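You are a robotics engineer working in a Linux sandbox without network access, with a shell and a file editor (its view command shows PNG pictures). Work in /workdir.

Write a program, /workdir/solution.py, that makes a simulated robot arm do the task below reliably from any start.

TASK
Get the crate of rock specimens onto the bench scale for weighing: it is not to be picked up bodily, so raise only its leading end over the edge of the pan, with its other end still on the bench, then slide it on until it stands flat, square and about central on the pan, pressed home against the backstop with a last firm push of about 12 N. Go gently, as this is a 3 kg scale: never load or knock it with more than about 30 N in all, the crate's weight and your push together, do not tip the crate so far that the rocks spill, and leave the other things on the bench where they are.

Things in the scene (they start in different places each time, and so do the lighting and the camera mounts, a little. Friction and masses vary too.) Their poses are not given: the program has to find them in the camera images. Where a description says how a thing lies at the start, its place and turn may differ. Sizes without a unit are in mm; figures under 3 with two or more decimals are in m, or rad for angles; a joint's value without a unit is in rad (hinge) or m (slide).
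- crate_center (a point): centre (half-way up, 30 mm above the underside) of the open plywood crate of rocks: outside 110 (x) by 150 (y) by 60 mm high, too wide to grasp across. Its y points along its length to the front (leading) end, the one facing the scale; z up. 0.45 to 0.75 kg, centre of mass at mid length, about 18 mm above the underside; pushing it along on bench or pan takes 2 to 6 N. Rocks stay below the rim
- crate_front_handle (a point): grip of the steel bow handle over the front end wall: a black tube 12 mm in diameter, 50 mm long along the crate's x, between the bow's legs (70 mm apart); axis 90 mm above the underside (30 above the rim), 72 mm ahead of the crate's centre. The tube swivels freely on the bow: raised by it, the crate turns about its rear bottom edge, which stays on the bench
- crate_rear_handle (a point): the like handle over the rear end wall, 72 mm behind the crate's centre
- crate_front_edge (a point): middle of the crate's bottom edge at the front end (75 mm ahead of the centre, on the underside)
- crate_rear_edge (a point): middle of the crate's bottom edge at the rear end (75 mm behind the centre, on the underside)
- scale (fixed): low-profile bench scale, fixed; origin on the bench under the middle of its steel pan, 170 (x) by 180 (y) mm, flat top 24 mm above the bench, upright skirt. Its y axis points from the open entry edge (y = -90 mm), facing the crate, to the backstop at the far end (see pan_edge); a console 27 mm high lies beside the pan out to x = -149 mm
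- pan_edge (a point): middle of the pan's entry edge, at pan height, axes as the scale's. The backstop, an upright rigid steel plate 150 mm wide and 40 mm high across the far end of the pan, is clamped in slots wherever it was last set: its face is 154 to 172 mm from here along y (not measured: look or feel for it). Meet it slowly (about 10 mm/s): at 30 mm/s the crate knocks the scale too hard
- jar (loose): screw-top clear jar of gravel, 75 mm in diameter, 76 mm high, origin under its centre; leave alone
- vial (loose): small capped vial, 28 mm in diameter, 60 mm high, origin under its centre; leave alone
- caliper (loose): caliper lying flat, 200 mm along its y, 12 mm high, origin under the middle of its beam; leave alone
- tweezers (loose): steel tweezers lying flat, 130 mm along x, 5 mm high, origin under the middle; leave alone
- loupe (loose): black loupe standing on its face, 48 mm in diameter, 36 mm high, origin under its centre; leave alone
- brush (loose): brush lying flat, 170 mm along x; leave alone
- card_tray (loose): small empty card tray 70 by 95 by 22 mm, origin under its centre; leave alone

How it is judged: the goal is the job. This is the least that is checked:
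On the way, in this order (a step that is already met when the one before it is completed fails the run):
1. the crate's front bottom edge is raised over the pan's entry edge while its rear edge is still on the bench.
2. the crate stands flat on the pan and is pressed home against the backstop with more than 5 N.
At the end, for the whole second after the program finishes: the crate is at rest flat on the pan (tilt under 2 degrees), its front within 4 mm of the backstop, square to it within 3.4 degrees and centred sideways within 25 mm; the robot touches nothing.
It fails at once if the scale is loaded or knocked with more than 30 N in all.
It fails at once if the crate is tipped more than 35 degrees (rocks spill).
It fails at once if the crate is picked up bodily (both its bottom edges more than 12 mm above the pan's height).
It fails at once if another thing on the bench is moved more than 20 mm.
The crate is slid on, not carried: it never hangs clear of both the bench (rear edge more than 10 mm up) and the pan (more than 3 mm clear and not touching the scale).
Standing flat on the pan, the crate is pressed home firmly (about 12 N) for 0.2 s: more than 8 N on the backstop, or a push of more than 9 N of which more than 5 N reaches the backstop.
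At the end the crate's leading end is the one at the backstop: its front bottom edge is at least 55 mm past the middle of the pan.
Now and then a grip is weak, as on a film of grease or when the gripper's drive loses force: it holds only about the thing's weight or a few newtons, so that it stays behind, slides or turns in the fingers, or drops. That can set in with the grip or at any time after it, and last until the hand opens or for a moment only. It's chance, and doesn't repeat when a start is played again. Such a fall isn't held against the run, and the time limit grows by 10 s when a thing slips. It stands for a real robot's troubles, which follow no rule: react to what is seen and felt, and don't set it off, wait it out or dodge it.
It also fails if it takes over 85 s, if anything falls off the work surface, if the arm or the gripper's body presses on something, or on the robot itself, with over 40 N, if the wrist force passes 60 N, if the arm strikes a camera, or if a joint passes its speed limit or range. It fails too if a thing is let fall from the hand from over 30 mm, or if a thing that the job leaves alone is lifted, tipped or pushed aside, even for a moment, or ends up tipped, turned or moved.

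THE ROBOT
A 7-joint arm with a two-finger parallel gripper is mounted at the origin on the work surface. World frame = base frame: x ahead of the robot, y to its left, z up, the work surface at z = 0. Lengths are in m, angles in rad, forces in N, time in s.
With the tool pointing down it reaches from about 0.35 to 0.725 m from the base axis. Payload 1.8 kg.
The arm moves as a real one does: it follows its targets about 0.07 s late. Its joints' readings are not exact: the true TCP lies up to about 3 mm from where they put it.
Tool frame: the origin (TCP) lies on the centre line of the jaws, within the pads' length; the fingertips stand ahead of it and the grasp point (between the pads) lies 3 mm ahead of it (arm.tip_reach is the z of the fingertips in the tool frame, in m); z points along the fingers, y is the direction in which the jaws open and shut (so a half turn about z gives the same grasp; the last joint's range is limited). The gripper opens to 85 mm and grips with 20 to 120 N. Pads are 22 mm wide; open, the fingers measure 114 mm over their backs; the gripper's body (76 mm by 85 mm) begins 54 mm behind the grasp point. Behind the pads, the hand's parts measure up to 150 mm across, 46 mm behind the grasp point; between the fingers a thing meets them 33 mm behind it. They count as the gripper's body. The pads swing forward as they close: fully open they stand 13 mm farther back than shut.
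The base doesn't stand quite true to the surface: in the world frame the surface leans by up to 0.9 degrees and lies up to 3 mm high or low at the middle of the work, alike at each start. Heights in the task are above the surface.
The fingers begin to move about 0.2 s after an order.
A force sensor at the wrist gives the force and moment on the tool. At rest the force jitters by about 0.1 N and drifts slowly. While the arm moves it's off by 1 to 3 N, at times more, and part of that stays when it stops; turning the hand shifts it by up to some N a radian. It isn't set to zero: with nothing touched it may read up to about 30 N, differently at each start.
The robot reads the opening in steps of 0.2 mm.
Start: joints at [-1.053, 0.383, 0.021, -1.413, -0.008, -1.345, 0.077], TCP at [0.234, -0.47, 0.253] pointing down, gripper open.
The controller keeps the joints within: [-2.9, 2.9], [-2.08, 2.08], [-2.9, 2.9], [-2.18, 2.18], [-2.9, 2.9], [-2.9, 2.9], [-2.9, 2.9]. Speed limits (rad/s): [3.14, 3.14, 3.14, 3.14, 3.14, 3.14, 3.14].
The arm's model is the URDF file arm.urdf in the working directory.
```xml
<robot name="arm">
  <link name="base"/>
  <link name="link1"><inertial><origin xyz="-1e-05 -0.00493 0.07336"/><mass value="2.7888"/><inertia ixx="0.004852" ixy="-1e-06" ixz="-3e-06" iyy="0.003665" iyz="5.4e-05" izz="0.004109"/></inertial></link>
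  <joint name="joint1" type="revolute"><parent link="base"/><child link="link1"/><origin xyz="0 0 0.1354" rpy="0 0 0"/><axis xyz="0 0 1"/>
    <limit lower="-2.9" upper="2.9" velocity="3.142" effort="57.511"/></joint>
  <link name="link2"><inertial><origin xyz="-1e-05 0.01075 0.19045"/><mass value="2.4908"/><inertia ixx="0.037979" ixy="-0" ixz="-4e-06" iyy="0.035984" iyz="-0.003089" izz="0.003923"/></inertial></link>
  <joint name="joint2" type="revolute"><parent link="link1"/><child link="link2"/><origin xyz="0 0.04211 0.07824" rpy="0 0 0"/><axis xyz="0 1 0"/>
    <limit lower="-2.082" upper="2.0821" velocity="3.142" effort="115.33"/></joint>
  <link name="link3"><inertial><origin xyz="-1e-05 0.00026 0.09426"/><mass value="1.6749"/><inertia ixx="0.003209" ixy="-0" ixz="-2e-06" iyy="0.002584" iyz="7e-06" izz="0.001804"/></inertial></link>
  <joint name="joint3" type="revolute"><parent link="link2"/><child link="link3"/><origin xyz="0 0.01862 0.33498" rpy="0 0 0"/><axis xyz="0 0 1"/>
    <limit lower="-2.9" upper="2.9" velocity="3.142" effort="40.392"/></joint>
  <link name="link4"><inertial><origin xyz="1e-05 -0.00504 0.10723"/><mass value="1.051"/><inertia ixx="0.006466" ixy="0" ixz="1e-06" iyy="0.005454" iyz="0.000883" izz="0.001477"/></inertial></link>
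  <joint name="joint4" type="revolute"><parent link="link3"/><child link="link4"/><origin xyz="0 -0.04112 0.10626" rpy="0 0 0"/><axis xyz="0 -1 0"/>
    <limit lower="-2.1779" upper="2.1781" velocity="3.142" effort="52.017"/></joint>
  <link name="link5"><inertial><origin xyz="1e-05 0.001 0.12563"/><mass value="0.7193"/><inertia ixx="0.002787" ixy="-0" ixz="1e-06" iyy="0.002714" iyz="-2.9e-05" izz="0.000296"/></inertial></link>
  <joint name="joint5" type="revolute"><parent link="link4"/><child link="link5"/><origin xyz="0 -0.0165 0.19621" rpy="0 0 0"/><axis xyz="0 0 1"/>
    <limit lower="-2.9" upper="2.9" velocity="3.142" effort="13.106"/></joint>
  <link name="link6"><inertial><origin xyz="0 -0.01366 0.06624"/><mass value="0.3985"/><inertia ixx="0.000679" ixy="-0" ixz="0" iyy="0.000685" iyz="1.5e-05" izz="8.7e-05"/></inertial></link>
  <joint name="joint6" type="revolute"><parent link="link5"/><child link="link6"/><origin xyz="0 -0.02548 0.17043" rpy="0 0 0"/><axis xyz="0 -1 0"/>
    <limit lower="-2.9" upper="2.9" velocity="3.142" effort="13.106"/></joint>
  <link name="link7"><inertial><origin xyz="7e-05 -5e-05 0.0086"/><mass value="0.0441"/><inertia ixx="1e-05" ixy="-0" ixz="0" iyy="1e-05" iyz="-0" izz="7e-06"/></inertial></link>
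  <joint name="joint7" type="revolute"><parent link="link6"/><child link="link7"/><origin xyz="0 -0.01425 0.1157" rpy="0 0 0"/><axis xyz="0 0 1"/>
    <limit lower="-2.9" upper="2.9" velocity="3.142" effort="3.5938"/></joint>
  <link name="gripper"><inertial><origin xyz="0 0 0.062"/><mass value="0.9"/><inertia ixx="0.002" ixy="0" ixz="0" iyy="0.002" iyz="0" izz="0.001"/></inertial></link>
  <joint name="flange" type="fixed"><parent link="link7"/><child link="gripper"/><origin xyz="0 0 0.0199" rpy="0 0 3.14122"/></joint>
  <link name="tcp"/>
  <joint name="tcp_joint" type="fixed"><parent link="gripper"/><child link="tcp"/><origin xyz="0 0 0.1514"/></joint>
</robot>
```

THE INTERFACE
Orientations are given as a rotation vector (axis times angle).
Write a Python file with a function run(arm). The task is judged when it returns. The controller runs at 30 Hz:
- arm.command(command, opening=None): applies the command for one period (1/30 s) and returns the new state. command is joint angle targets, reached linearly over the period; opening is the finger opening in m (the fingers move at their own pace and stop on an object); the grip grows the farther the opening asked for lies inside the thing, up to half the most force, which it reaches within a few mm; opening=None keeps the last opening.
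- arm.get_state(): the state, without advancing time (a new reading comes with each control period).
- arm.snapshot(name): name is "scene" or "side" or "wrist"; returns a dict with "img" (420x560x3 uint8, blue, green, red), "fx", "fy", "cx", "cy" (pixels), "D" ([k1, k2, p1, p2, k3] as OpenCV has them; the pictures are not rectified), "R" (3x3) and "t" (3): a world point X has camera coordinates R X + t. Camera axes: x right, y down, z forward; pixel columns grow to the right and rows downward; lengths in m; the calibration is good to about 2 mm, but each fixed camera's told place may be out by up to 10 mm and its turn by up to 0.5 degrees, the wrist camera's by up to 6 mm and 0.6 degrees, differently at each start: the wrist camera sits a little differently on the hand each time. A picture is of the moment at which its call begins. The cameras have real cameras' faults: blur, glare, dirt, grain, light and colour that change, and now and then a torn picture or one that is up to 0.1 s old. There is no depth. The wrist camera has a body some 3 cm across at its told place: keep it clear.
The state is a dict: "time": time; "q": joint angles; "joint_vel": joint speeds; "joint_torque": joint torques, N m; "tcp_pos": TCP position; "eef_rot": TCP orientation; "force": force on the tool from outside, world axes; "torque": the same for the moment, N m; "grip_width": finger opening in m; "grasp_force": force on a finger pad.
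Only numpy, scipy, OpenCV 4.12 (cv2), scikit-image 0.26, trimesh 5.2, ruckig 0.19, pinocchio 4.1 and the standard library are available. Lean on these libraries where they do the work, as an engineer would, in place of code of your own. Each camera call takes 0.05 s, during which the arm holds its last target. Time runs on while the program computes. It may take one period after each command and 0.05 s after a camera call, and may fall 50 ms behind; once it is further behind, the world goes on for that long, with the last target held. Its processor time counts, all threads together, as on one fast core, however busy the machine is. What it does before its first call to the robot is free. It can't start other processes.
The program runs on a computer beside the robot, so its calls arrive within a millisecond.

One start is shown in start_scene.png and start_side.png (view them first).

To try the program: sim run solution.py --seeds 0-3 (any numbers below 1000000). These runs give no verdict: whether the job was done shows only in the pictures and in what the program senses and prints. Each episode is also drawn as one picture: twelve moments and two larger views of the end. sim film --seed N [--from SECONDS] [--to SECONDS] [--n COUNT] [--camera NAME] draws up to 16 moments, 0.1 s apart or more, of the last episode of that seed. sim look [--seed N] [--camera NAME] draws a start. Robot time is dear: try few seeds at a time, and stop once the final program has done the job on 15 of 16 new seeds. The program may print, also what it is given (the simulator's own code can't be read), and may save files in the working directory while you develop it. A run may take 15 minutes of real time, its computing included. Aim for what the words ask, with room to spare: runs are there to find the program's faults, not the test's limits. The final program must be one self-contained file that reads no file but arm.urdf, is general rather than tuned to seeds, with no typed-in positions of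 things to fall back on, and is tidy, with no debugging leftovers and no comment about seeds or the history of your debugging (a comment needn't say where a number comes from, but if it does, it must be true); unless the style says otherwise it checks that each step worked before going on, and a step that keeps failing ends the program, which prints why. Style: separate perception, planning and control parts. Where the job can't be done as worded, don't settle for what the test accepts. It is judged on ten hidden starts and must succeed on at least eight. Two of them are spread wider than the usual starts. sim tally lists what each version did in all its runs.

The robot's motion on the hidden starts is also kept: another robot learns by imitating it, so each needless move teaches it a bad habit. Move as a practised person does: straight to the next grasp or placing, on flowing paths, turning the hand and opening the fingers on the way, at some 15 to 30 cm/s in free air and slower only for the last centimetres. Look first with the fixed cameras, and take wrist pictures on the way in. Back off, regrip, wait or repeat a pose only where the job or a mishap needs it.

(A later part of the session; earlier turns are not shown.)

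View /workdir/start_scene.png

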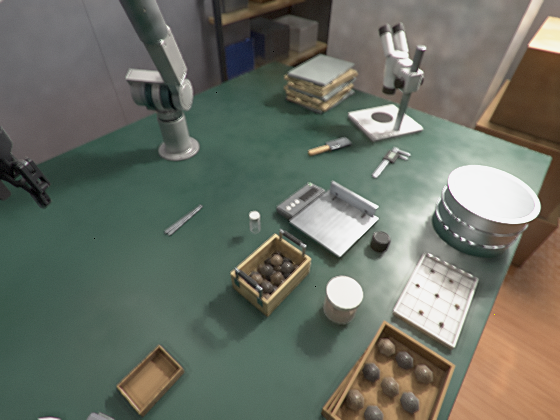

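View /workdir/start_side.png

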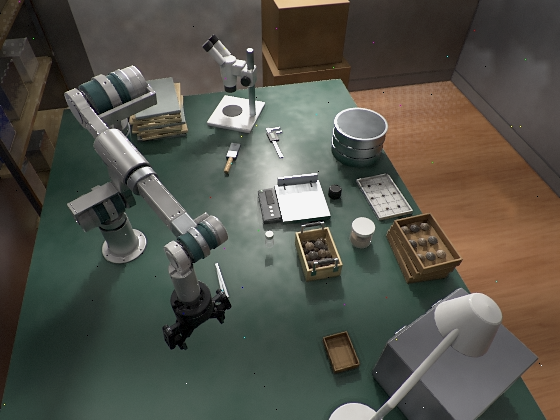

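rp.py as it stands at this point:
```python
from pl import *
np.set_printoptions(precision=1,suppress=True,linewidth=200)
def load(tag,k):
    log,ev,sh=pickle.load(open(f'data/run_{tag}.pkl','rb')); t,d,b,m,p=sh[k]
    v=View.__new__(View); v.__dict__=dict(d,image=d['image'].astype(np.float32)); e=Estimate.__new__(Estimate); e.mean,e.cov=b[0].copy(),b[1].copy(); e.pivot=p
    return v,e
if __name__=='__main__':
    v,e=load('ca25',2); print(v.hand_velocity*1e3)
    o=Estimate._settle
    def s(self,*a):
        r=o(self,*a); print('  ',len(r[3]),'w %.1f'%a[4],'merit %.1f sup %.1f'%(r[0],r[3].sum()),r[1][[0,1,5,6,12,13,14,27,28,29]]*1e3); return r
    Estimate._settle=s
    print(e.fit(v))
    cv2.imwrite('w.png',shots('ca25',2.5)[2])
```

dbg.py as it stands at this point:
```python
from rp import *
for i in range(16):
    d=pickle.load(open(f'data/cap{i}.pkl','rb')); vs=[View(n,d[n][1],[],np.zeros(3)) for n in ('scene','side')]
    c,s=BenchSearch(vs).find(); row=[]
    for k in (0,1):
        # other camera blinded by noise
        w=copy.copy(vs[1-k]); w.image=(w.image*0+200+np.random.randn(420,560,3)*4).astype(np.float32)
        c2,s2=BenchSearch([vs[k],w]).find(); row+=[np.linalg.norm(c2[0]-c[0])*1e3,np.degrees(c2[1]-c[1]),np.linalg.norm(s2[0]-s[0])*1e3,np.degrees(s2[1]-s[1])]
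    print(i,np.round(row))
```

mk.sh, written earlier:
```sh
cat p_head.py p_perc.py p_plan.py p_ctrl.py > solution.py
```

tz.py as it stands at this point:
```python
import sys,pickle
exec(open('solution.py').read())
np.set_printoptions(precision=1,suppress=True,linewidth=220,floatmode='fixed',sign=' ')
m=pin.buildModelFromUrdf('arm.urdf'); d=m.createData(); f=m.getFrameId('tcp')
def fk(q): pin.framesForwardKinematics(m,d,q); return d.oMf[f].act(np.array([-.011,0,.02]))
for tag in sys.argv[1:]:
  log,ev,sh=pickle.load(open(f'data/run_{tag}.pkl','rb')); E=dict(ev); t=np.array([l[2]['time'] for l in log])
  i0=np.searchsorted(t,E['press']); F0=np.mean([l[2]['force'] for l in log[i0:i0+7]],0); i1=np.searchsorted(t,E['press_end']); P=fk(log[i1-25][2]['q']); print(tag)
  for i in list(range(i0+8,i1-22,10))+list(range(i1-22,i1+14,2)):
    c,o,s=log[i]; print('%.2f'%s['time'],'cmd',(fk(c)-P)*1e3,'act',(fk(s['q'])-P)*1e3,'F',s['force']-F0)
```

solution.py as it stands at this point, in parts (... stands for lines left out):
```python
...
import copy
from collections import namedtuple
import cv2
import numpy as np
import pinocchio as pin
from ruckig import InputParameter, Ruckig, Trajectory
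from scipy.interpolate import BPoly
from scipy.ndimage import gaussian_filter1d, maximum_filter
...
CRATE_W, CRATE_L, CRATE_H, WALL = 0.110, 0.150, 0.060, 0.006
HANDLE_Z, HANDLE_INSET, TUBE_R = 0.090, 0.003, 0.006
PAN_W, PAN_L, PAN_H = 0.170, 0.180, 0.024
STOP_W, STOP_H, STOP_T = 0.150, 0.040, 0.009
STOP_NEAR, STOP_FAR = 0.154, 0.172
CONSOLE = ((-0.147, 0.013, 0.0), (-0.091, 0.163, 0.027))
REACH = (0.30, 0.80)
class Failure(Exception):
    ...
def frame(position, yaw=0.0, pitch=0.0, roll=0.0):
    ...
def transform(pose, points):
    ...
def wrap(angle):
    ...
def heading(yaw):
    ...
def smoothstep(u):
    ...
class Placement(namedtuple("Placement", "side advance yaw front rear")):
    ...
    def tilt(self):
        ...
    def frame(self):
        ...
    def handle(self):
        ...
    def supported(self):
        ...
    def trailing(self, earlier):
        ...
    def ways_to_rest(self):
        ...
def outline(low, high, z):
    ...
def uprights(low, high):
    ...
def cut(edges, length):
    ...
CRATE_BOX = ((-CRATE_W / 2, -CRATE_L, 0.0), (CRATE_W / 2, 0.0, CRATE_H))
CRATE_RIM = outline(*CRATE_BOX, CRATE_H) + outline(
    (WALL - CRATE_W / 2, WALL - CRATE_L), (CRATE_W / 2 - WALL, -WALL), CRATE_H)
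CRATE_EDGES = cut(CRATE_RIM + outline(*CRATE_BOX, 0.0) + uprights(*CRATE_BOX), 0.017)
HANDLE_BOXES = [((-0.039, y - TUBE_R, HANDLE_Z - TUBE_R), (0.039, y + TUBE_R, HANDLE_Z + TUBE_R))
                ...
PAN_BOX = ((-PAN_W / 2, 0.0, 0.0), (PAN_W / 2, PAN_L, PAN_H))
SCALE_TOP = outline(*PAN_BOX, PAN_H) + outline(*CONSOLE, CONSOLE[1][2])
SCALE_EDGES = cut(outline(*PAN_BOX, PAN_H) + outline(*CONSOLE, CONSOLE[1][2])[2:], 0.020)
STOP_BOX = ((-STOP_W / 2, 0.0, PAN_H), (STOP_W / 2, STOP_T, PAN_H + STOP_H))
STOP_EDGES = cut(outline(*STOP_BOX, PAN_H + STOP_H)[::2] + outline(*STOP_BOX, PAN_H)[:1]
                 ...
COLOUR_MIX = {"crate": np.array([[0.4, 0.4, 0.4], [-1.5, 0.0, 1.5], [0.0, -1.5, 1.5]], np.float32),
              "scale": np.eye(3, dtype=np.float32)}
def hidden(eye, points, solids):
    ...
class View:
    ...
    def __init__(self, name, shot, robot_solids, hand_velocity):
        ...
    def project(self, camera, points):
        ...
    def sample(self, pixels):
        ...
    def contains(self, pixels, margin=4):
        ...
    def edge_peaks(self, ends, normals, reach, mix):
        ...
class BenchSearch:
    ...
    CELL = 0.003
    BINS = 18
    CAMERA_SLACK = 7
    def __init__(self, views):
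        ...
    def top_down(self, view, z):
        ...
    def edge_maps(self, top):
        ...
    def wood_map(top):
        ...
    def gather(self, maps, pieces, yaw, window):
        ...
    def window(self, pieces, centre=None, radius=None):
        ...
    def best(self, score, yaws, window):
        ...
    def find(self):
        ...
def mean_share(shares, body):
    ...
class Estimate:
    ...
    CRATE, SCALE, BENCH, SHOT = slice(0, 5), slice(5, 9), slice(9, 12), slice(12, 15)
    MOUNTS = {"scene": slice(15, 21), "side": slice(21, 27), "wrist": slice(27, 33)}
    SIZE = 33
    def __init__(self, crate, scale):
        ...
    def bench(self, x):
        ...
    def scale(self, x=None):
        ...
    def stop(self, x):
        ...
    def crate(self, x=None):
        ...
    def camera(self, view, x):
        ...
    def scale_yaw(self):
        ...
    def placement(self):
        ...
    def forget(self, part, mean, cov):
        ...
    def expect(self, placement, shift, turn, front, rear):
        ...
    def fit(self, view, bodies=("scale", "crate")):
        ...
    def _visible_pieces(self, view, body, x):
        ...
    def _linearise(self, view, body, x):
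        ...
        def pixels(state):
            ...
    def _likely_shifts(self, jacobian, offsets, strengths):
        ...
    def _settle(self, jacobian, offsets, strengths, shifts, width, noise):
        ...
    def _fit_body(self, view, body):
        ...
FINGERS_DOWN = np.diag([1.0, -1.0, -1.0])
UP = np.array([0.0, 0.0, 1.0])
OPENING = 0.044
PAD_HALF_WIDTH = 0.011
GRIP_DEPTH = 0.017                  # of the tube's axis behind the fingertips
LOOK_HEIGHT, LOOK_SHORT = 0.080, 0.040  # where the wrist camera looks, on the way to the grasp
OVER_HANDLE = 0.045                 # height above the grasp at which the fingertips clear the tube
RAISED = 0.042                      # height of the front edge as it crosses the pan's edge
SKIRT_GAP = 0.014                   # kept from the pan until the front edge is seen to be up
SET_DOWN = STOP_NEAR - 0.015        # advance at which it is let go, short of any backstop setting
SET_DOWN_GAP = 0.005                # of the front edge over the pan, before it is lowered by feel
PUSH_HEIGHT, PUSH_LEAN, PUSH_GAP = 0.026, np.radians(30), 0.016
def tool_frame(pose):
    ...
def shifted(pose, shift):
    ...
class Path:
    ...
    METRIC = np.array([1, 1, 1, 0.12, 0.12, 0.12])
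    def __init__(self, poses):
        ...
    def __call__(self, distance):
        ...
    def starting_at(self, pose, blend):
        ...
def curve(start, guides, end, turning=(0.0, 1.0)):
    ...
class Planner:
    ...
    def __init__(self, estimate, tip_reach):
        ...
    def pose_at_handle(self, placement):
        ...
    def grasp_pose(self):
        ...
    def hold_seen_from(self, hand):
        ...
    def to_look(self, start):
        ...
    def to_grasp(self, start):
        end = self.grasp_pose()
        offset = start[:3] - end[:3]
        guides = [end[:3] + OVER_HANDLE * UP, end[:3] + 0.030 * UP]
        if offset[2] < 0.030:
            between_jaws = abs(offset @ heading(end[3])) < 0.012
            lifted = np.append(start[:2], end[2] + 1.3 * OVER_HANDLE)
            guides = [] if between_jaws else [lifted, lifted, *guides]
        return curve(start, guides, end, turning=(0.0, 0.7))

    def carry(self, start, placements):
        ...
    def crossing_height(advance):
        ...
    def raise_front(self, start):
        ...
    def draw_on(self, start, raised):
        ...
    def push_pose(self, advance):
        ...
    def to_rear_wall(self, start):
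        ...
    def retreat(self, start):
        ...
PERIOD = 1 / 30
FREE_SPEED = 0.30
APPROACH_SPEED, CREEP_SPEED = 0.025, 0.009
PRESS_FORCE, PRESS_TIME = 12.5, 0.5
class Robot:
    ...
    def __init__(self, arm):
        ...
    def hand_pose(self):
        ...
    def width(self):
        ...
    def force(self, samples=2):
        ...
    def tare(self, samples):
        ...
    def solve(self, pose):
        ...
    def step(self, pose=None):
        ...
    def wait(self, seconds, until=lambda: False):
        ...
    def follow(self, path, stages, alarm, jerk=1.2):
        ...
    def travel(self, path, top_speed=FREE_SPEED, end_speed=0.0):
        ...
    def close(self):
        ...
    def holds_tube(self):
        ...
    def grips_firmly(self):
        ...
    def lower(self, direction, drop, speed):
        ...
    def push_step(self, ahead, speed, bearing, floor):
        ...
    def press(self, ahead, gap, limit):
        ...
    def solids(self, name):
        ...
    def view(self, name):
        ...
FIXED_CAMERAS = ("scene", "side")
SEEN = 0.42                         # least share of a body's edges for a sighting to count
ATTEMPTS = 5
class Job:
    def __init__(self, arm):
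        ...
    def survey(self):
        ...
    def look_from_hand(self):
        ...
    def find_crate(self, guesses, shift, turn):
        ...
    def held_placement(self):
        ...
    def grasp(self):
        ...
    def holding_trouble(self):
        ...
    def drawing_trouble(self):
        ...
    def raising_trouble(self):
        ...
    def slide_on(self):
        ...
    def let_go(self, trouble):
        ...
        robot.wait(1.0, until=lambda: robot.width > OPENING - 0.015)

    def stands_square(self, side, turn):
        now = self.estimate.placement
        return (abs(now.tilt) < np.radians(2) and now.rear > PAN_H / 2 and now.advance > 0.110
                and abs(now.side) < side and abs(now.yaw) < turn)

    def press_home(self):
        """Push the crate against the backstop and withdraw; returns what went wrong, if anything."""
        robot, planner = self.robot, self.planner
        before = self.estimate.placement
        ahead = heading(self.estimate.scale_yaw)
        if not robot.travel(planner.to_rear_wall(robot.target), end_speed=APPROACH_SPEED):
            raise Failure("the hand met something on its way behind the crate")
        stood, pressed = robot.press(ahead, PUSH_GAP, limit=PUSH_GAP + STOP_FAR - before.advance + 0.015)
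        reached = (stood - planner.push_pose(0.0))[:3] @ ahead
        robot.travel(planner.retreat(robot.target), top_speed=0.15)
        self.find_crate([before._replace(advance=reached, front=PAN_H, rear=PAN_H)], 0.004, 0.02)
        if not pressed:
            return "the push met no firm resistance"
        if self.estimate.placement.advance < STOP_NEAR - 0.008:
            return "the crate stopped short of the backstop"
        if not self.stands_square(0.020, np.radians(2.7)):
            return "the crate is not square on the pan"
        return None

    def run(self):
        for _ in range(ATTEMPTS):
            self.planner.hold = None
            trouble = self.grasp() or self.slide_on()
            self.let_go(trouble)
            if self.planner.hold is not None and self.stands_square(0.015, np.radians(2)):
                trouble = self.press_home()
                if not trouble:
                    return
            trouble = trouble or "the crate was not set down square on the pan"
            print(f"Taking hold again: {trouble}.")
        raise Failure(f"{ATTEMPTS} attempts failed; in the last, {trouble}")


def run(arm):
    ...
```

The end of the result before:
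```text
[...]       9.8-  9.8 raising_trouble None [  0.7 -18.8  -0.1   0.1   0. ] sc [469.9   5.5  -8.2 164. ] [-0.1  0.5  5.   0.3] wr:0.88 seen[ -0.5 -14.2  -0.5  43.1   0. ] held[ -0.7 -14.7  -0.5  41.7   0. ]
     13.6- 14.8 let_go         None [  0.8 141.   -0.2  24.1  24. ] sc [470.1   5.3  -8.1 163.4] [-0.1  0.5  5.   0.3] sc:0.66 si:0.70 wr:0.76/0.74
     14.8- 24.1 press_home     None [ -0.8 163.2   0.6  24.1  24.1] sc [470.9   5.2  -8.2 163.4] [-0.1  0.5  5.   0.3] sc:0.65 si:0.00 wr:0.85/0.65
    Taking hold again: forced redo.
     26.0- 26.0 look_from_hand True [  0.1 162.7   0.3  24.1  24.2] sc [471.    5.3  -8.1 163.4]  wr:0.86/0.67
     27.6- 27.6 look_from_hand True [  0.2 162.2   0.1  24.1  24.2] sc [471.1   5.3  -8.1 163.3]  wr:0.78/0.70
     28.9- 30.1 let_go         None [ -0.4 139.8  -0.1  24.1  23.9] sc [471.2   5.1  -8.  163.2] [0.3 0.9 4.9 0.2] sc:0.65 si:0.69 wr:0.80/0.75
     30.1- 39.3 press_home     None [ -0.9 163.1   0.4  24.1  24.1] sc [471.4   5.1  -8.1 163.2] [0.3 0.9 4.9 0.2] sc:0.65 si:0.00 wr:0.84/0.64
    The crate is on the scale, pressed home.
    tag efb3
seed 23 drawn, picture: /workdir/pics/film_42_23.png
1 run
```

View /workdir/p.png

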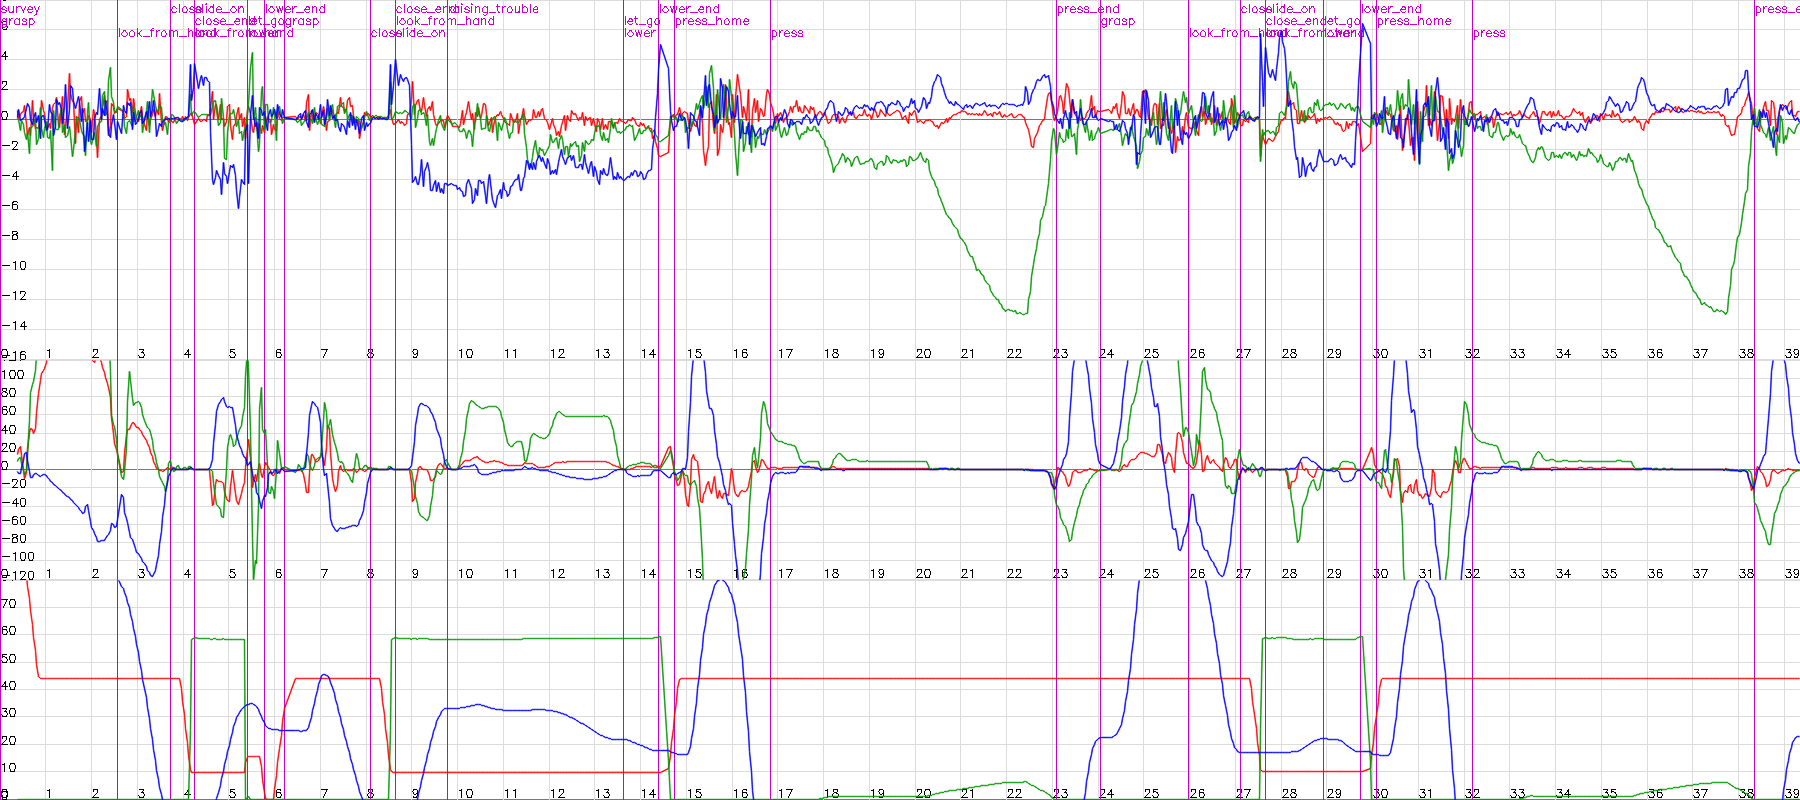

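```bash
cd /workdir; sed -i 's/if offset\[2\] < 0.030:/if offset[2] < 0.025:/' p_plan.py; sh mk.sh; sed -n '1,/^# =* control/p' solution.py | sed -n '1,40p;/^# =* planning/,$p'; sim run solution.py --seeds 1000-1007
```

```text
"""Slide a crate of rocks onto a bench scale and press it home against the backstop.

The front handle is raised so that the crate pivots on its rear edge, the crate is drawn over
the pan's edge and set down, and two fingertips low on its rear wall then push it home.

Parts: geometry, perception (edge models fitted to the pictures), planning (hand paths),
control (path following and force-guided moves) and the job that ties them together.
"""
import copy
from collections import namedtuple

import cv2
import numpy as np
import pinocchio as pin
from ruckig import InputParameter, Ruckig, Trajectory
from scipy.interpolate import BPoly
from scipy.ndimage import gaussian_filter1d, maximum_filter

cv2.setNumThreads(1)

# ======================================================================== geometry

CRATE_W, CRATE_L, CRATE_H, WALL = 0.110, 0.150, 0.060, 0.006
HANDLE_Z, HANDLE_INSET, TUBE_R = 0.090, 0.003, 0.006
PAN_W, PAN_L, PAN_H = 0.170, 0.180, 0.024
STOP_W, STOP_H, STOP_T = 0.150, 0.040, 0.009
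STOP_NEAR, STOP_FAR = 0.154, 0.172
CONSOLE = ((-0.147, 0.013, 0.0), (-0.091, 0.163, 0.027))
REACH = (0.30, 0.80)


class Failure(Exception):
    """A step could not be done; the message says why."""


def frame(position, yaw=0.0, pitch=0.0, roll=0.0):
    return pin.SE3(pin.rpy.rpyToMatrix(float(roll), float(pitch), float(yaw)),
                   np.array(position, float))


# ======================================================================== planning
# A hand pose is (x, y, z, yaw, pitch, roll); all angles zero is fingers down, jaws along y.

FINGERS_DOWN = np.diag([1.0, -1.0, -1.0])
UP = np.array([0.0, 0.0, 1.0])
OPENING = 0.044
PAD_HALF_WIDTH = 0.011
GRIP_DEPTH = 0.017                  # of the tube's axis behind the fingertips
LOOK_HEIGHT, LOOK_SHORT = 0.080, 0.040  # where the wrist camera looks, on the way to the grasp
OVER_HANDLE = 0.045                 # height above the grasp at which the fingertips clear the tube
RAISED = 0.042                      # height of the front edge as it crosses the pan's edge
SKIRT_GAP = 0.014                   # kept from the pan until the front edge is seen to be up
SET_DOWN = STOP_NEAR - 0.015        # advance at which it is let go, short of any backstop setting
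SET_DOWN_GAP = 0.005                # of the front edge over the pan, before it is lowered by feel
PUSH_HEIGHT, PUSH_LEAN, PUSH_GAP = 0.026, np.radians(30), 0.016


def tool_frame(pose):
    return frame(pose[:3], *pose[3:]) * pin.SE3(FINGERS_DOWN, np.zeros(3))


def shifted(pose, shift):
    return pose + np.append(shift, np.zeros(3))


class Path:
    """Hand poses by distance along them; turning counts as distance too."""

    METRIC = np.array([1, 1, 1, 0.12, 0.12, 0.12])

    def __init__(self, poses):
        self.poses = np.array(poses)
        steps = np.linalg.norm(np.diff(self.poses, axis=0) * self.METRIC, axis=1)
        self.distances = np.append(0.0, np.cumsum(steps + 1e-9))
        self.length = self.distances[-1]

    def __call__(self, distance):
        return np.array([np.interp(distance, self.distances, column) for column in self.poses.T])

    def starting_at(self, pose, blend):
        """The same path, joined from the given pose over its first stretch."""
        fade = 1 - smoothstep(self.distances / min(blend, self.length))
        return Path(self.poses + np.outer(fade, pose - self.poses[0]))


def curve(start, guides, end, turning=(0.0, 1.0)):
    """A Bezier path pulled by the guide points, with the hand turning over the given part of it."""
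    u = np.linspace(0, 1, 150)
    points = BPoly(np.array([start[:3], *guides, end[:3]])[:, None], [0, 1])(u)
    turn = smoothstep((u - turning[0]) / (turning[1] - turning[0]))
    return Path(np.hstack([points, start[3:] + np.outer(turn, end[3:] - start[3:])]))


class Planner:
    """Makes the hand's paths from the current estimate.

    Paths that move the crate come with their stages: (distance, top speed, speed at the end).
    """

    def __init__(self, estimate, tip_reach):
        self.estimate = estimate
        self.tip_reach = tip_reach
        self.hold = None

    def pose_at_handle(self, placement):
        position = transform(self.estimate.scale(), placement.handle())
        return np.array([*position, self.estimate.scale_yaw + placement.yaw, 0.0, 0.0])

    def grasp_pose(self):
        return shifted(self.pose_at_handle(self.estimate.placement), (self.tip_reach - GRIP_DEPTH) * UP)

    def hold_seen_from(self, hand):
        """The hand's offset from the handle, given its pose when the last picture was taken."""
        hold = shifted(hand, self.estimate.mean[Estimate.SHOT]) - self.pose_at_handle(self.estimate.placement)
        return np.append(hold[:4], (0.0, 0.0))

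    def to_look(self, start):
        """Towards the handle, as far as the place where the wrist camera looks at it."""
        grasp = self.grasp_pose()
        back = np.append((start - grasp)[:2], 0.0)
        end = shifted(grasp, LOOK_HEIGHT * UP + LOOK_SHORT * back / np.linalg.norm(back))
        arrive = end[:3] + 1.5 * (end[:3] - grasp[:3] - OVER_HANDLE * UP)
        leave = np.append((0.6 * start[:3] + 0.4 * arrive)[:2], max(start[2], arrive[2]))
        return curve(start, [leave, arrive], end, turning=(0.0, 0.85))

    def to_grasp(self, start):
        end = self.grasp_pose()
        offset = start[:3] - end[:3]
        guides = [end[:3] + OVER_HANDLE * UP, end[:3] + 0.030 * UP]
        if offset[2] < 0.025:
            between_jaws = abs(offset @ heading(end[3])) < 0.012
            lifted = np.append(start[:2], end[2] + 1.3 * OVER_HANDLE)
            guides = [] if between_jaws else [lifted, lifted, *guides]
        return curve(start, guides, end, turning=(0.0, 0.7))

    def carry(self, start, placements):
        poses = [self.pose_at_handle(p.supported()) + self.hold for p in placements]
        return Path(poses).starting_at(start, 0.04)

    @staticmethod
    def crossing_height(advance):
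        """Height of the front edge on the way in: held high, then eased down towards the pan."""
        ease = smoothstep((advance - 0.060) / (SET_DOWN - 0.060))
        return RAISED + (PAN_H + SET_DOWN_GAP - RAISED) * ease

    def raise_front(self, start):
        """Raise the front end while lining the crate up with the pan; also returns where it ends."""
        now = self.estimate.placement
        if now.front < PAN_H / 2:
            advance = -SKIRT_GAP
            front = RAISED
        else:
            advance = min(now.advance, SET_DOWN)
            front = max(self.crossing_height(advance), now.front + 0.003)
        t = np.linspace(0, 1, 60)
        askew = 1 - smoothstep((t - 0.1) / 0.9)
        early, late = np.sin(t * np.pi / 2), 1 - np.cos(t * np.pi / 2)
        placements = [Placement(*row, 0.0) for row in zip(
            now.side * askew, now.advance + (advance - now.advance) * (late if advance > now.advance else early),
            now.yaw * askew, now.front + (front - now.front) * early)]
        path = self.carry(start, placements)
        run_on = np.clip(3 * (advance - now.advance - 0.005), 0.0, 0.06)
        return path, [(path.length, 0.07 if now.front < PAN_H / 2 else 0.03, run_on)], placements[-1].supported()

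    def draw_on(self, start, raised):
        """Draw the crate on, slowly where its underside comes to bear on the pan's edge."""
        advances = np.linspace(raised.advance, SET_DOWN, 100)
        path = self.carry(start, [Placement(0.0, a, 0.0, self.crossing_height(a), 0.0) for a in advances])
        tilt = np.arcsin(RAISED / CRATE_L)
        touch = CRATE_L * np.cos(tilt) - PAN_H / np.tan(tilt)
        before, after = np.interp([touch - 0.010, touch + 0.008], advances, path.distances)
        stages = [(before, 0.07 if before > 0.02 else 0.03, 0.03), (after, 0.03, 0.03), (path.length, 0.06, 0.0)]
        return path, [stage for stage in stages if stage[0] > 0.008 or stage[2] == 0]

    def push_pose(self, advance):
        """Both fingertips on the rear wall of a crate at this advance, the hand leaning clear of
        the rear handle."""
        ahead = heading(self.estimate.scale_yaw)
        wall = transform(self.estimate.scale(),
                         (self.estimate.placement.side, advance - CRATE_L, PAN_H + PUSH_HEIGHT))
        pose = np.array([*wall + (self.hold[:3] @ ahead) * ahead,
                         self.estimate.scale_yaw + self.hold[3] - np.pi / 2, PUSH_LEAN, 0.0])
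        fingertip_corner = (-PAD_HALF_WIDTH, 0.0, self.tip_reach - 0.002)
        return shifted(pose, -tool_frame(pose).rotation @ fingertip_corner)

    def to_rear_wall(self, start):
        """Off the front handle, over the rear one and down behind the crate."""
        end = self.push_pose(self.estimate.placement.advance - PUSH_GAP)
        ahead = heading(self.estimate.scale_yaw)
        top = start[:3] + 0.070 * UP
        behind = np.append(end[:2], top[2]) - 0.025 * ahead
        guides = [start[:3] + 0.05 * UP, top, behind + 0.02 * UP, behind, end[:3] - 0.022 * ahead]
        return curve(start, guides, end, turning=(0.17, 0.8))

    def retreat(self, start):
        back = -heading(self.estimate.scale_yaw)
        return curve(start, [start[:3] + 0.022 * back], shifted(start, 0.028 * back + 0.065 * UP))


# ======================================================================== control
seed 1000: ran (20.45 s, 0.23 s of it while the program computed)
  peaks (forces smoothed over 0.04 s; joint_speed as a share of its limit): {'wrist_N': 12.9, 'joint_speed': 0.32}
  printed:
    The crate is on the scale, pressed home.
seed 1001: ran (21.41 s, 0.26 s of it while the program computed)
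  peaks (forces smoothed over 0.04 s; joint_speed as a share of its limit): {'wrist_N': 13.35, 'joint_speed': 0.31}
  printed:
    The crate is on the scale, pressed home.
seed 1002: ran (21.36 s, 0.24 s of it while the program computed)
  peaks (forces smoothed over 0.04 s; joint_speed as a share of its limit): {'wrist_N': 12.09, 'joint_speed': 0.35}
  printed:
    The crate is on the scale, pressed home.
seed 1003: ran (21.82 s, 0.24 s of it while the program computed)
  peaks (forces smoothed over 0.04 s; joint_speed as a share of its limit): {'wrist_N': 12.64, 'joint_speed': 0.32}
  printed:
    The crate is on the scale, pressed home.
seed 1004: ran (20.62 s, 0.27 s of it while the program computed)
  peaks (forces smoothed over 0.04 s; joint_speed as a share of its limit): {'wrist_N': 12.63, 'joint_speed': 0.32}
  printed:
    The crate is on the scale, pressed home.
seed 1005: ran (21.12 s, 0.23 s of it while the program computed)
  peaks (forces smoothed over 0.04 s; joint_speed as a share of its limit): {'wrist_N': 12.43, 'joint_speed': 0.32}
  printed:
    The crate is on the scale, pressed home.
seed 1006: ran (22.58 s, 0.27 s of it while the program computed)
  peaks (forces smoothed over 0.04 s; joint_speed as a share of its limit): {'wrist_N': 12.23, 'joint_speed': 0.33}
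  printed:
    The crate is on the scale, pressed home.
seed 1007: ran (20.71 s, 0.23 s of it while the program computed)
  peaks (forces smoothed over 0.04 s; joint_speed as a share of its limit): {'wrist_N': 12.73, 'joint_speed': 0.33}
  printed:
    The crate is on the scale, pressed home.
seed 1000 drawn, picture: /workdir/pics/film_50_1000.png
seed 1001 drawn, picture: /workdir/pics/film_50_1001.png
seed 1002 drawn, picture: /workdir/pics/film_50_1002.png
seed 1003 drawn, picture: /workdir/pics/film_50_1003.png
seed 1004 drawn, picture: /workdir/pics/film_50_1004.png
seed 1005 drawn, picture: /workdir/pics/film_50_1005.png
seed 1006 drawn, picture: /workdir/pics/film_50_1006.png
seed 1007 drawn, picture: /workdir/pics/film_50_1007.png
8 run
```

```bash
cd /workdir; cat > ends.py <<'E'
import cv2,glob,sys,numpy as np
T=[]
for s in range(int(sys.argv[1]),int(sys.argv[1])+8):
    im=cv2.imread(sorted(glob.glob(f'pics/film_*_{s}.png'))[-1])
    a=cv2.resize(im[40:190,90:240],(300,300),interpolation=cv2.INTER_CUBIC); b=cv2.resize(im[450+40:450+190,990:1140],(300,300),interpolation=cv2.INTER_CUBIC)
    t=np.hstack([a,b,im[775:1075,150:480]]); cv2.putText(t,str(s),(5,20),0,.7,(0,255,255),2); T.append(t)
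cv2.imwrite('w.png',np.vstack([np.hstack(T[i:i+2]) for i in range(0,8,2)]))
E
python3 ends.py 1000
cat > dbg.py <<'E'
from rp import *
# clearance of fingertips / hand from the crate and rear handle on the way behind it (logged actual poses)
for tag in ('caed','25c3','9cff','635f','170a'):
    log,ev,sh=pickle.load(open(f'data/run_{tag}.pkl','rb')); E=dict(ev); s=[x for x in sh if x[0]<=E['press_home']][-1]
    e=Estimate.__new__(Estimate); e.mean=s[3]; e.pivot=s[4]; C=e.crate().inverse()
    def box(lo,hi): return np.stack(np.meshgrid(*[np.linspace(a,b,9) for a,b in zip(lo,hi)]),-1).reshape(-1,3)
    H=np.vstack([box((-.011,.022,-.02),(.011,.034,.021)),box((-.011,-.034,-.02),(.011,-.022,.021)),box((-.02,-.07,-.06),(.02,.07,-.028)),box((-.038,-.043,-.1),(.038,.043,-.051))])
    best=[]
    for c,o,st in log:
        if E['press_home']<st['time']<E['press']+.2:
            P=transform(C*pin.SE3(pin.exp3(st['eef_rot']),st['tcp_pos']),H); dx=np.maximum(abs(P[:,0])-.035,0)
            best.append([np.sqrt(dx**2+(P[:,1]-y)**2+np.maximum(P[:,2]-.09,0)**2+np.minimum(P[:,2]-.09,0)**2).min()-.006 for y in (-.003,-.147)])
    print(tag,np.min(best,0)*1e3,np.argmin(best,0),len(best))
E
python3 dbg.py
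```

View /workdir/w.png

```text
caed [10.  24.2] [13 43] 68
25c3 [13.5 23.6] [ 1 43] 68
9cff [13.  22.7] [ 0 43] 68
635f [12.5 26.5] [13 67] 68
170a [10.3 25.8] [13 43] 68
```

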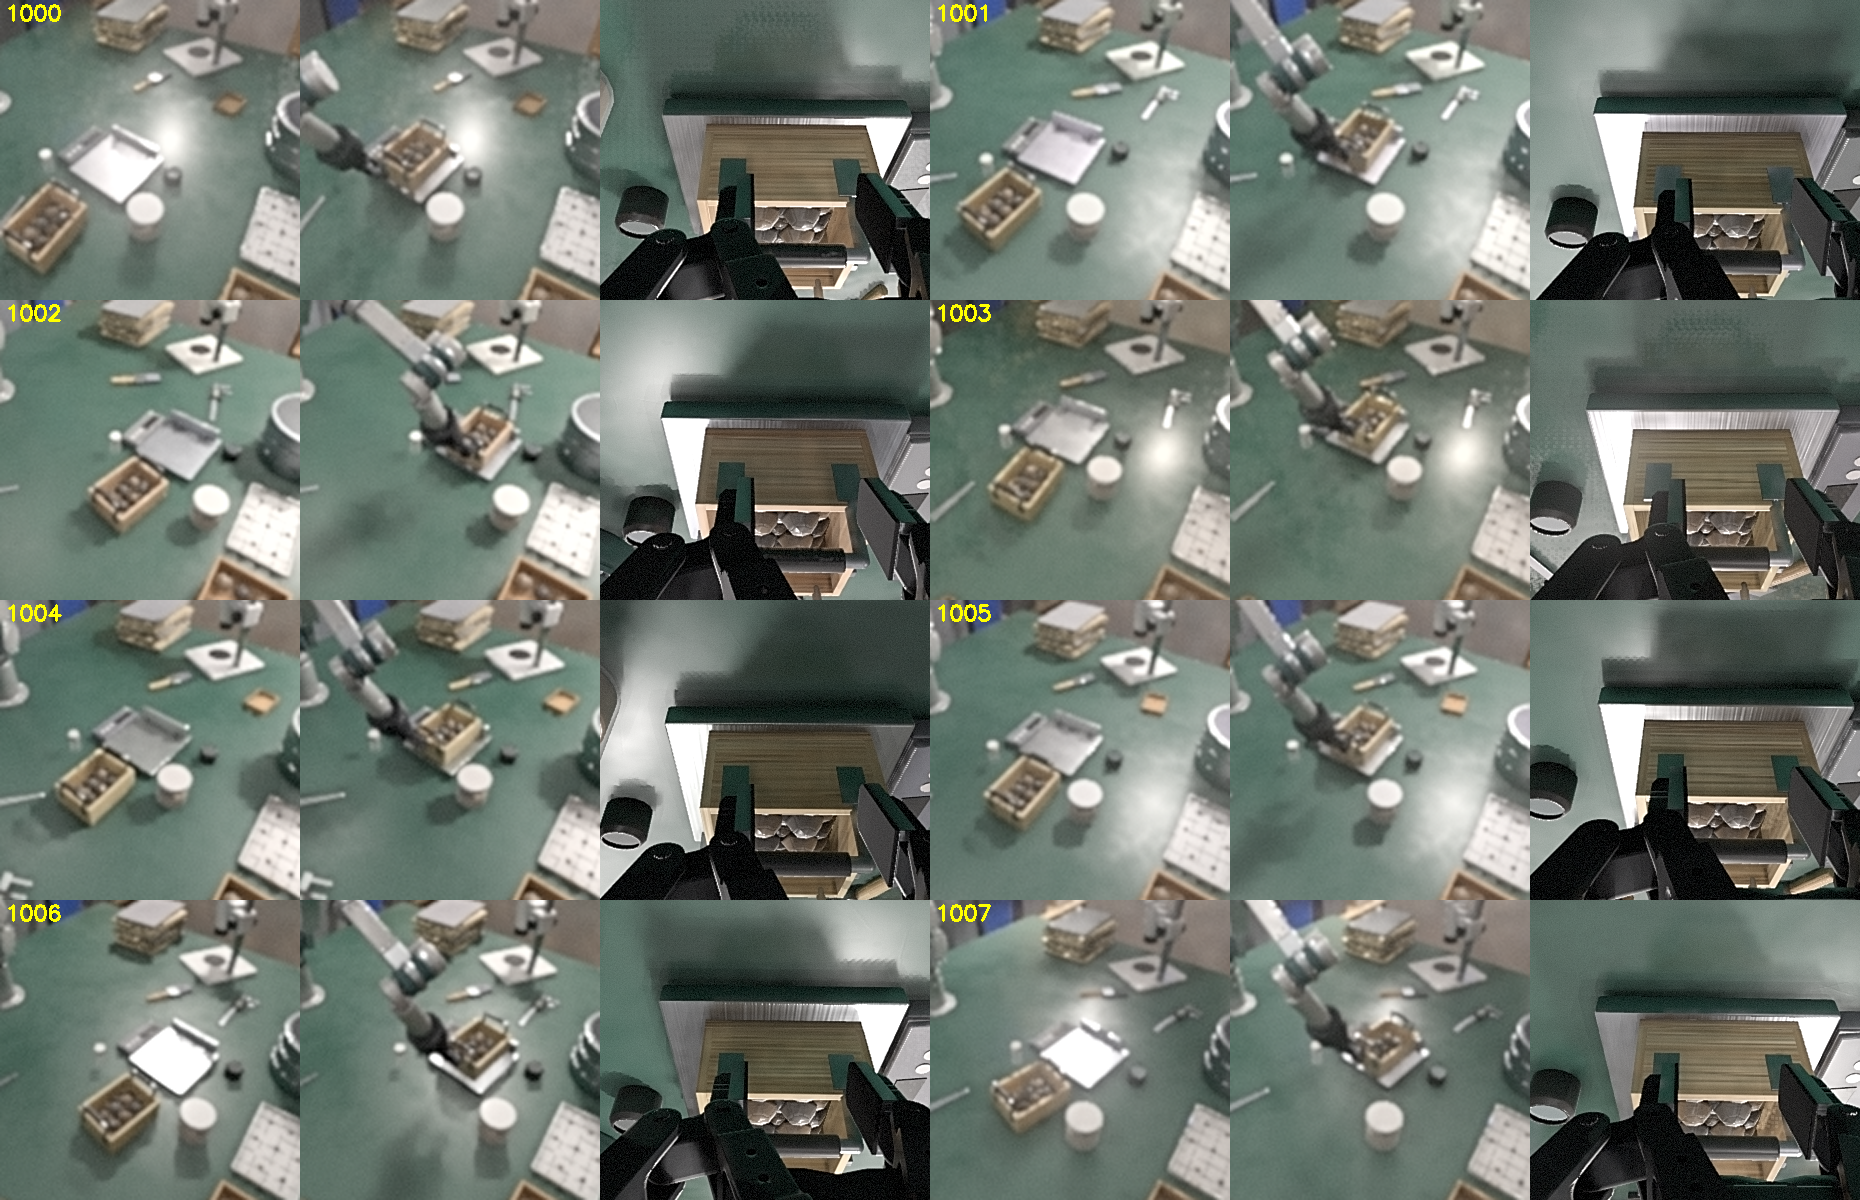

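```bash
cd /workdir; sim run solution.py --seeds 1008-1015 | grep -v -e drawn -e printed; python3 ends.py 1008; sim film --seed 1008 --from 4 --to 11.5 --n 16 --camera scene; sim tally solution.py
```

View /workdir/w.png

```text
seed 1008: ran (21.91 s, 0.26 s of it while the program computed)
  peaks (forces smoothed over 0.04 s; joint_speed as a share of its limit): {'wrist_N': 12.95, 'joint_speed': 0.3}
    The crate is on the scale, pressed home.
seed 1009: ran (20.89 s, 0.28 s of it while the program computed)
  peaks (forces smoothed over 0.04 s; joint_speed as a share of its limit): {'wrist_N': 12.14, 'joint_speed': 0.34}
    The crate is on the scale, pressed home.
seed 1010: ran (23.24 s, 0.23 s of it while the program computed)
  peaks (forces smoothed over 0.04 s; joint_speed as a share of its limit): {'wrist_N': 12.5, 'joint_speed': 0.36}
    The crate is on the scale, pressed home.
seed 1011: ran (20.64 s, 0.26 s of it while the program computed)
  peaks (forces smoothed over 0.04 s; joint_speed as a share of its limit): {'wrist_N': 12.24, 'joint_speed': 0.32}
    The crate is on the scale, pressed home.
seed 1012: ran (21.86 s, 0.24 s of it while the program computed)
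  peaks (forces smoothed over 0.04 s; joint_speed as a share of its limit): {'wrist_N': 12.48, 'joint_speed': 0.31}
    The crate is on the scale, pressed home.
seed 1013: ran (22.89 s, 0.24 s of it while the program computed)
  peaks (forces smoothed over 0.04 s; joint_speed as a share of its limit): {'wrist_N': 12.69, 'joint_speed': 0.33}
    The crate is on the scale, pressed home.
seed 1014: ran (20.7 s, 0.22 s of it while the program computed)
  peaks (forces smoothed over 0.04 s; joint_speed as a share of its limit): {'wrist_N': 12.51, 'joint_speed': 0.31}
    The crate is on the scale, pressed home.
seed 1015: ran (20.87 s, 0.26 s of it while the program computed)
  peaks (forces smoothed over 0.04 s; joint_speed as a share of its limit): {'wrist_N': 12.61, 'joint_speed': 0.34}
    The crate is on the scale, pressed home.
8 run
picture: /workdir/pics/part_0_1008.png
version 1, cap.py: 18 runs, on seeds 0-15; peak wrist force 0 N, highest fall 0 mm, largest shift of a thing to be left alone 0 mm
version 2, cap2.py: 1 runs, on seeds 3; peak wrist force 2 N, highest fall 0 mm, largest shift of a thing to be left alone 0 mm
version 3, dev.py: 1 runs, on seeds 3; peak wrist force 14 N, highest fall 0 mm, largest shift of a thing to be left alone 0 mm
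version 4, dev.py: 4 runs, on seeds 3-6; peak wrist force 12 N, highest fall 0 mm, largest shift of a thing to be left alone 0 mm
version 5, dev.py: 11 runs, on seeds 7-17; peak wrist force 14 N, highest fall 2 mm, largest shift of a thing to be left alone 0 mm
version 6, dev.py: 7 runs, on seeds 18-23; peak wrist force 36 N, highest fall 5 mm, largest shift of a thing to be left alone 0 mm
version 7, solution.py as it stands: 16 runs, on seeds 1000-1015; peak wrist force 13 N, highest fall 0 mm, largest shift of a thing to be left alone 0 mm
```

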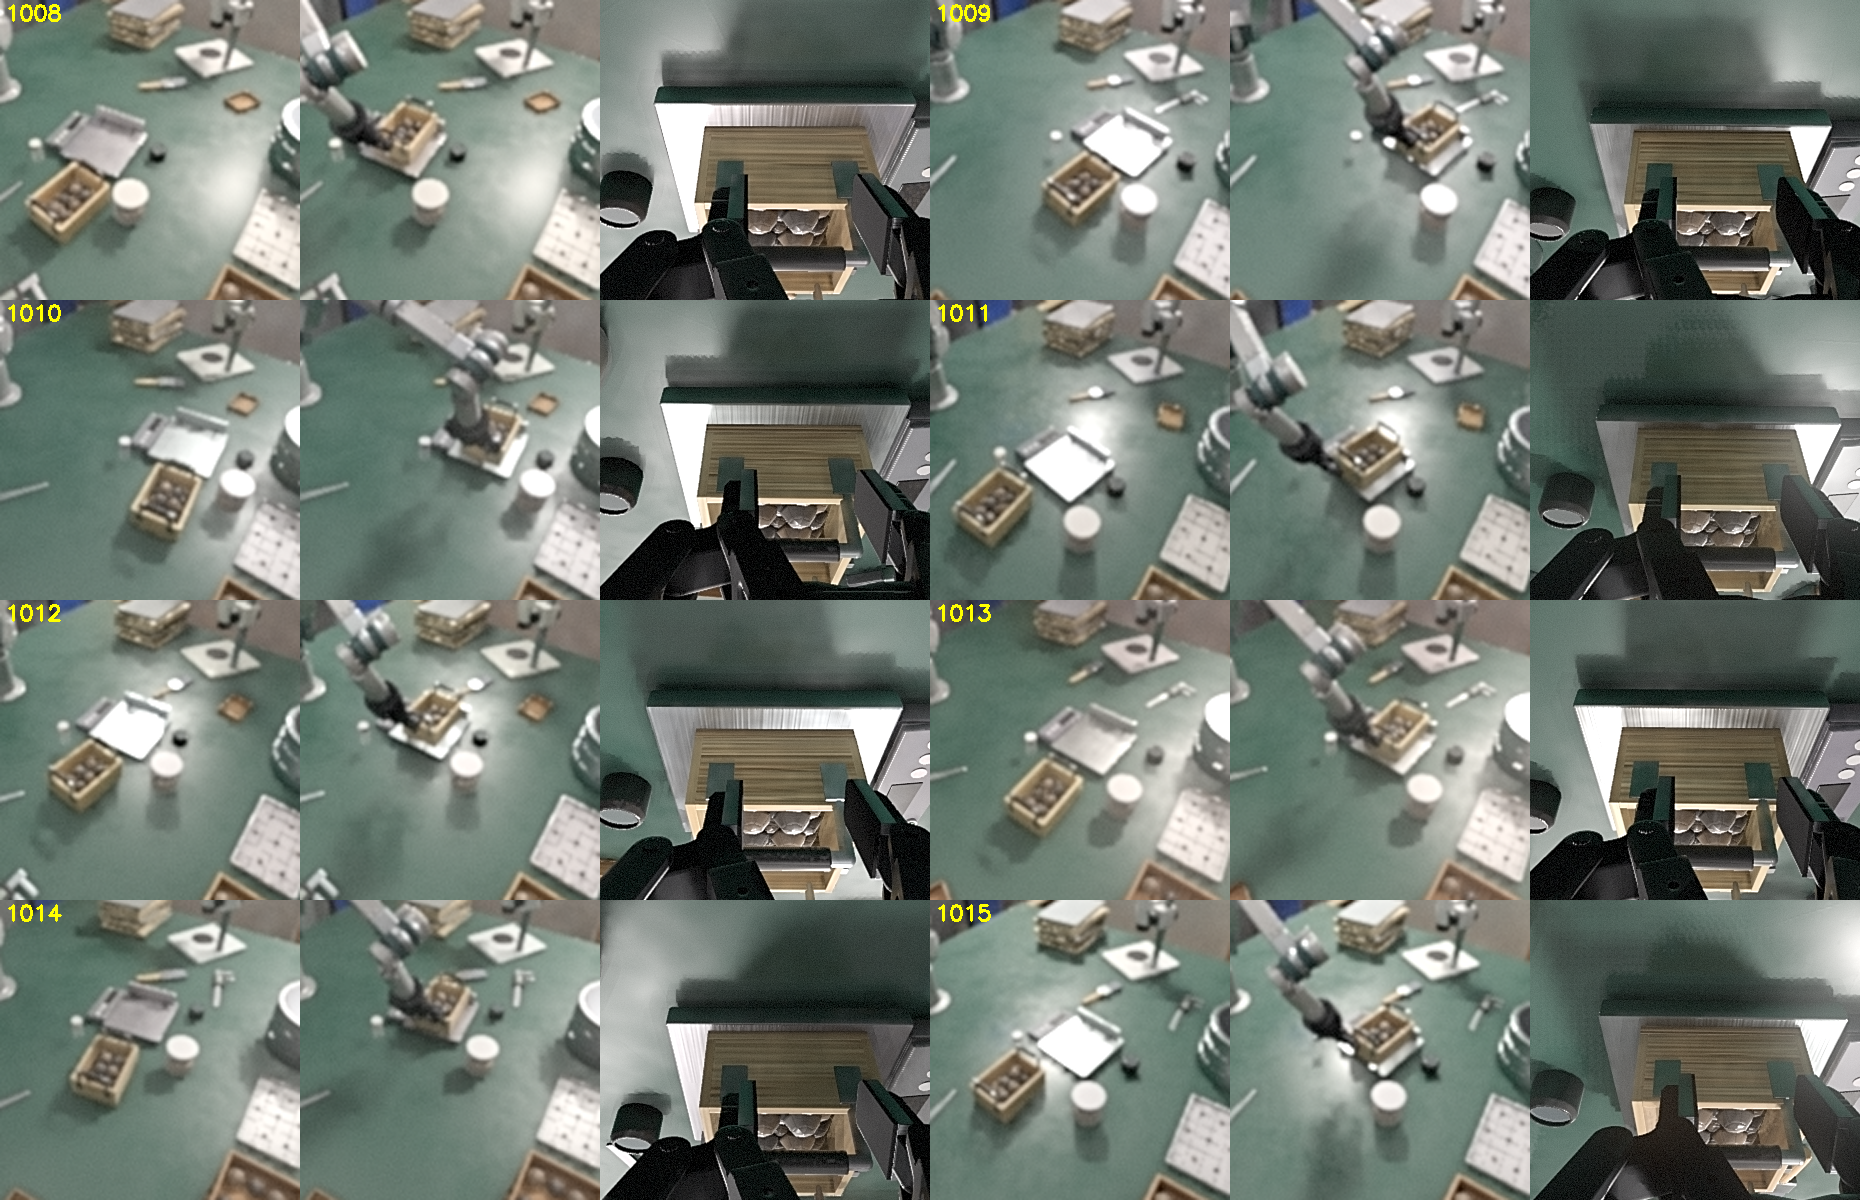

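View /workdir/pics/part_0_1008.png

```bash
cd /workdir; mkdir -p dev; mv cap*.py dbg.py dev.py e.py ed1.py ends.py fault.py bm.py mont.py mk.sh p_*.py pl.py rp.py t1.py t2.py tr.py tz.py out.txt m*.png p.png w.png data dev/; rm -rf __pycache__; ls; wc -l solution.py; grep -n -i -E "seed|debug|open\(|print" solution.py
```

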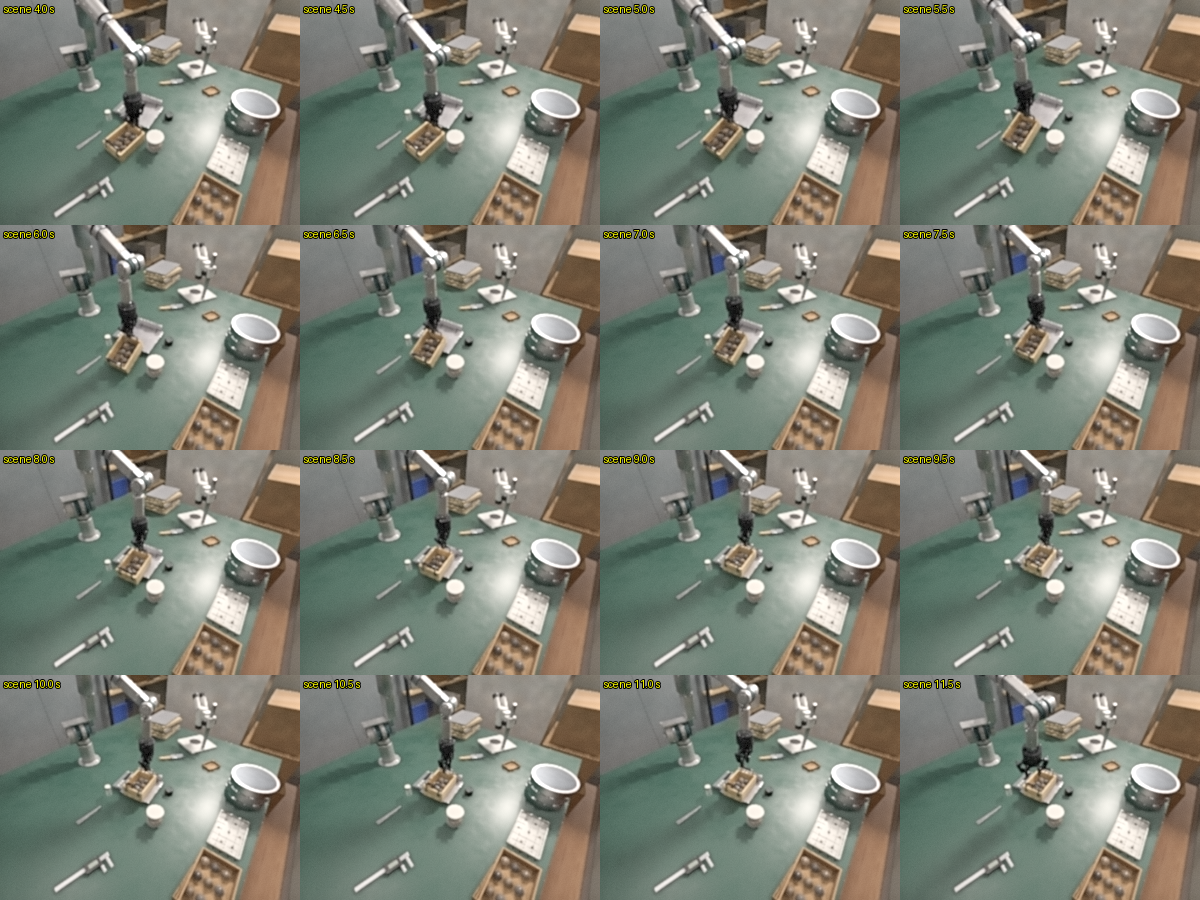

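```text
arm.urdf
dev
pics
solution.py
start_scene.png
start_side.png
982 solution.py
973:            print(f"Taking hold again: {trouble}.")
980:        print("The crate is on the scale, pressed home.")
982:        print(f"Stopped: {failure}.")
```

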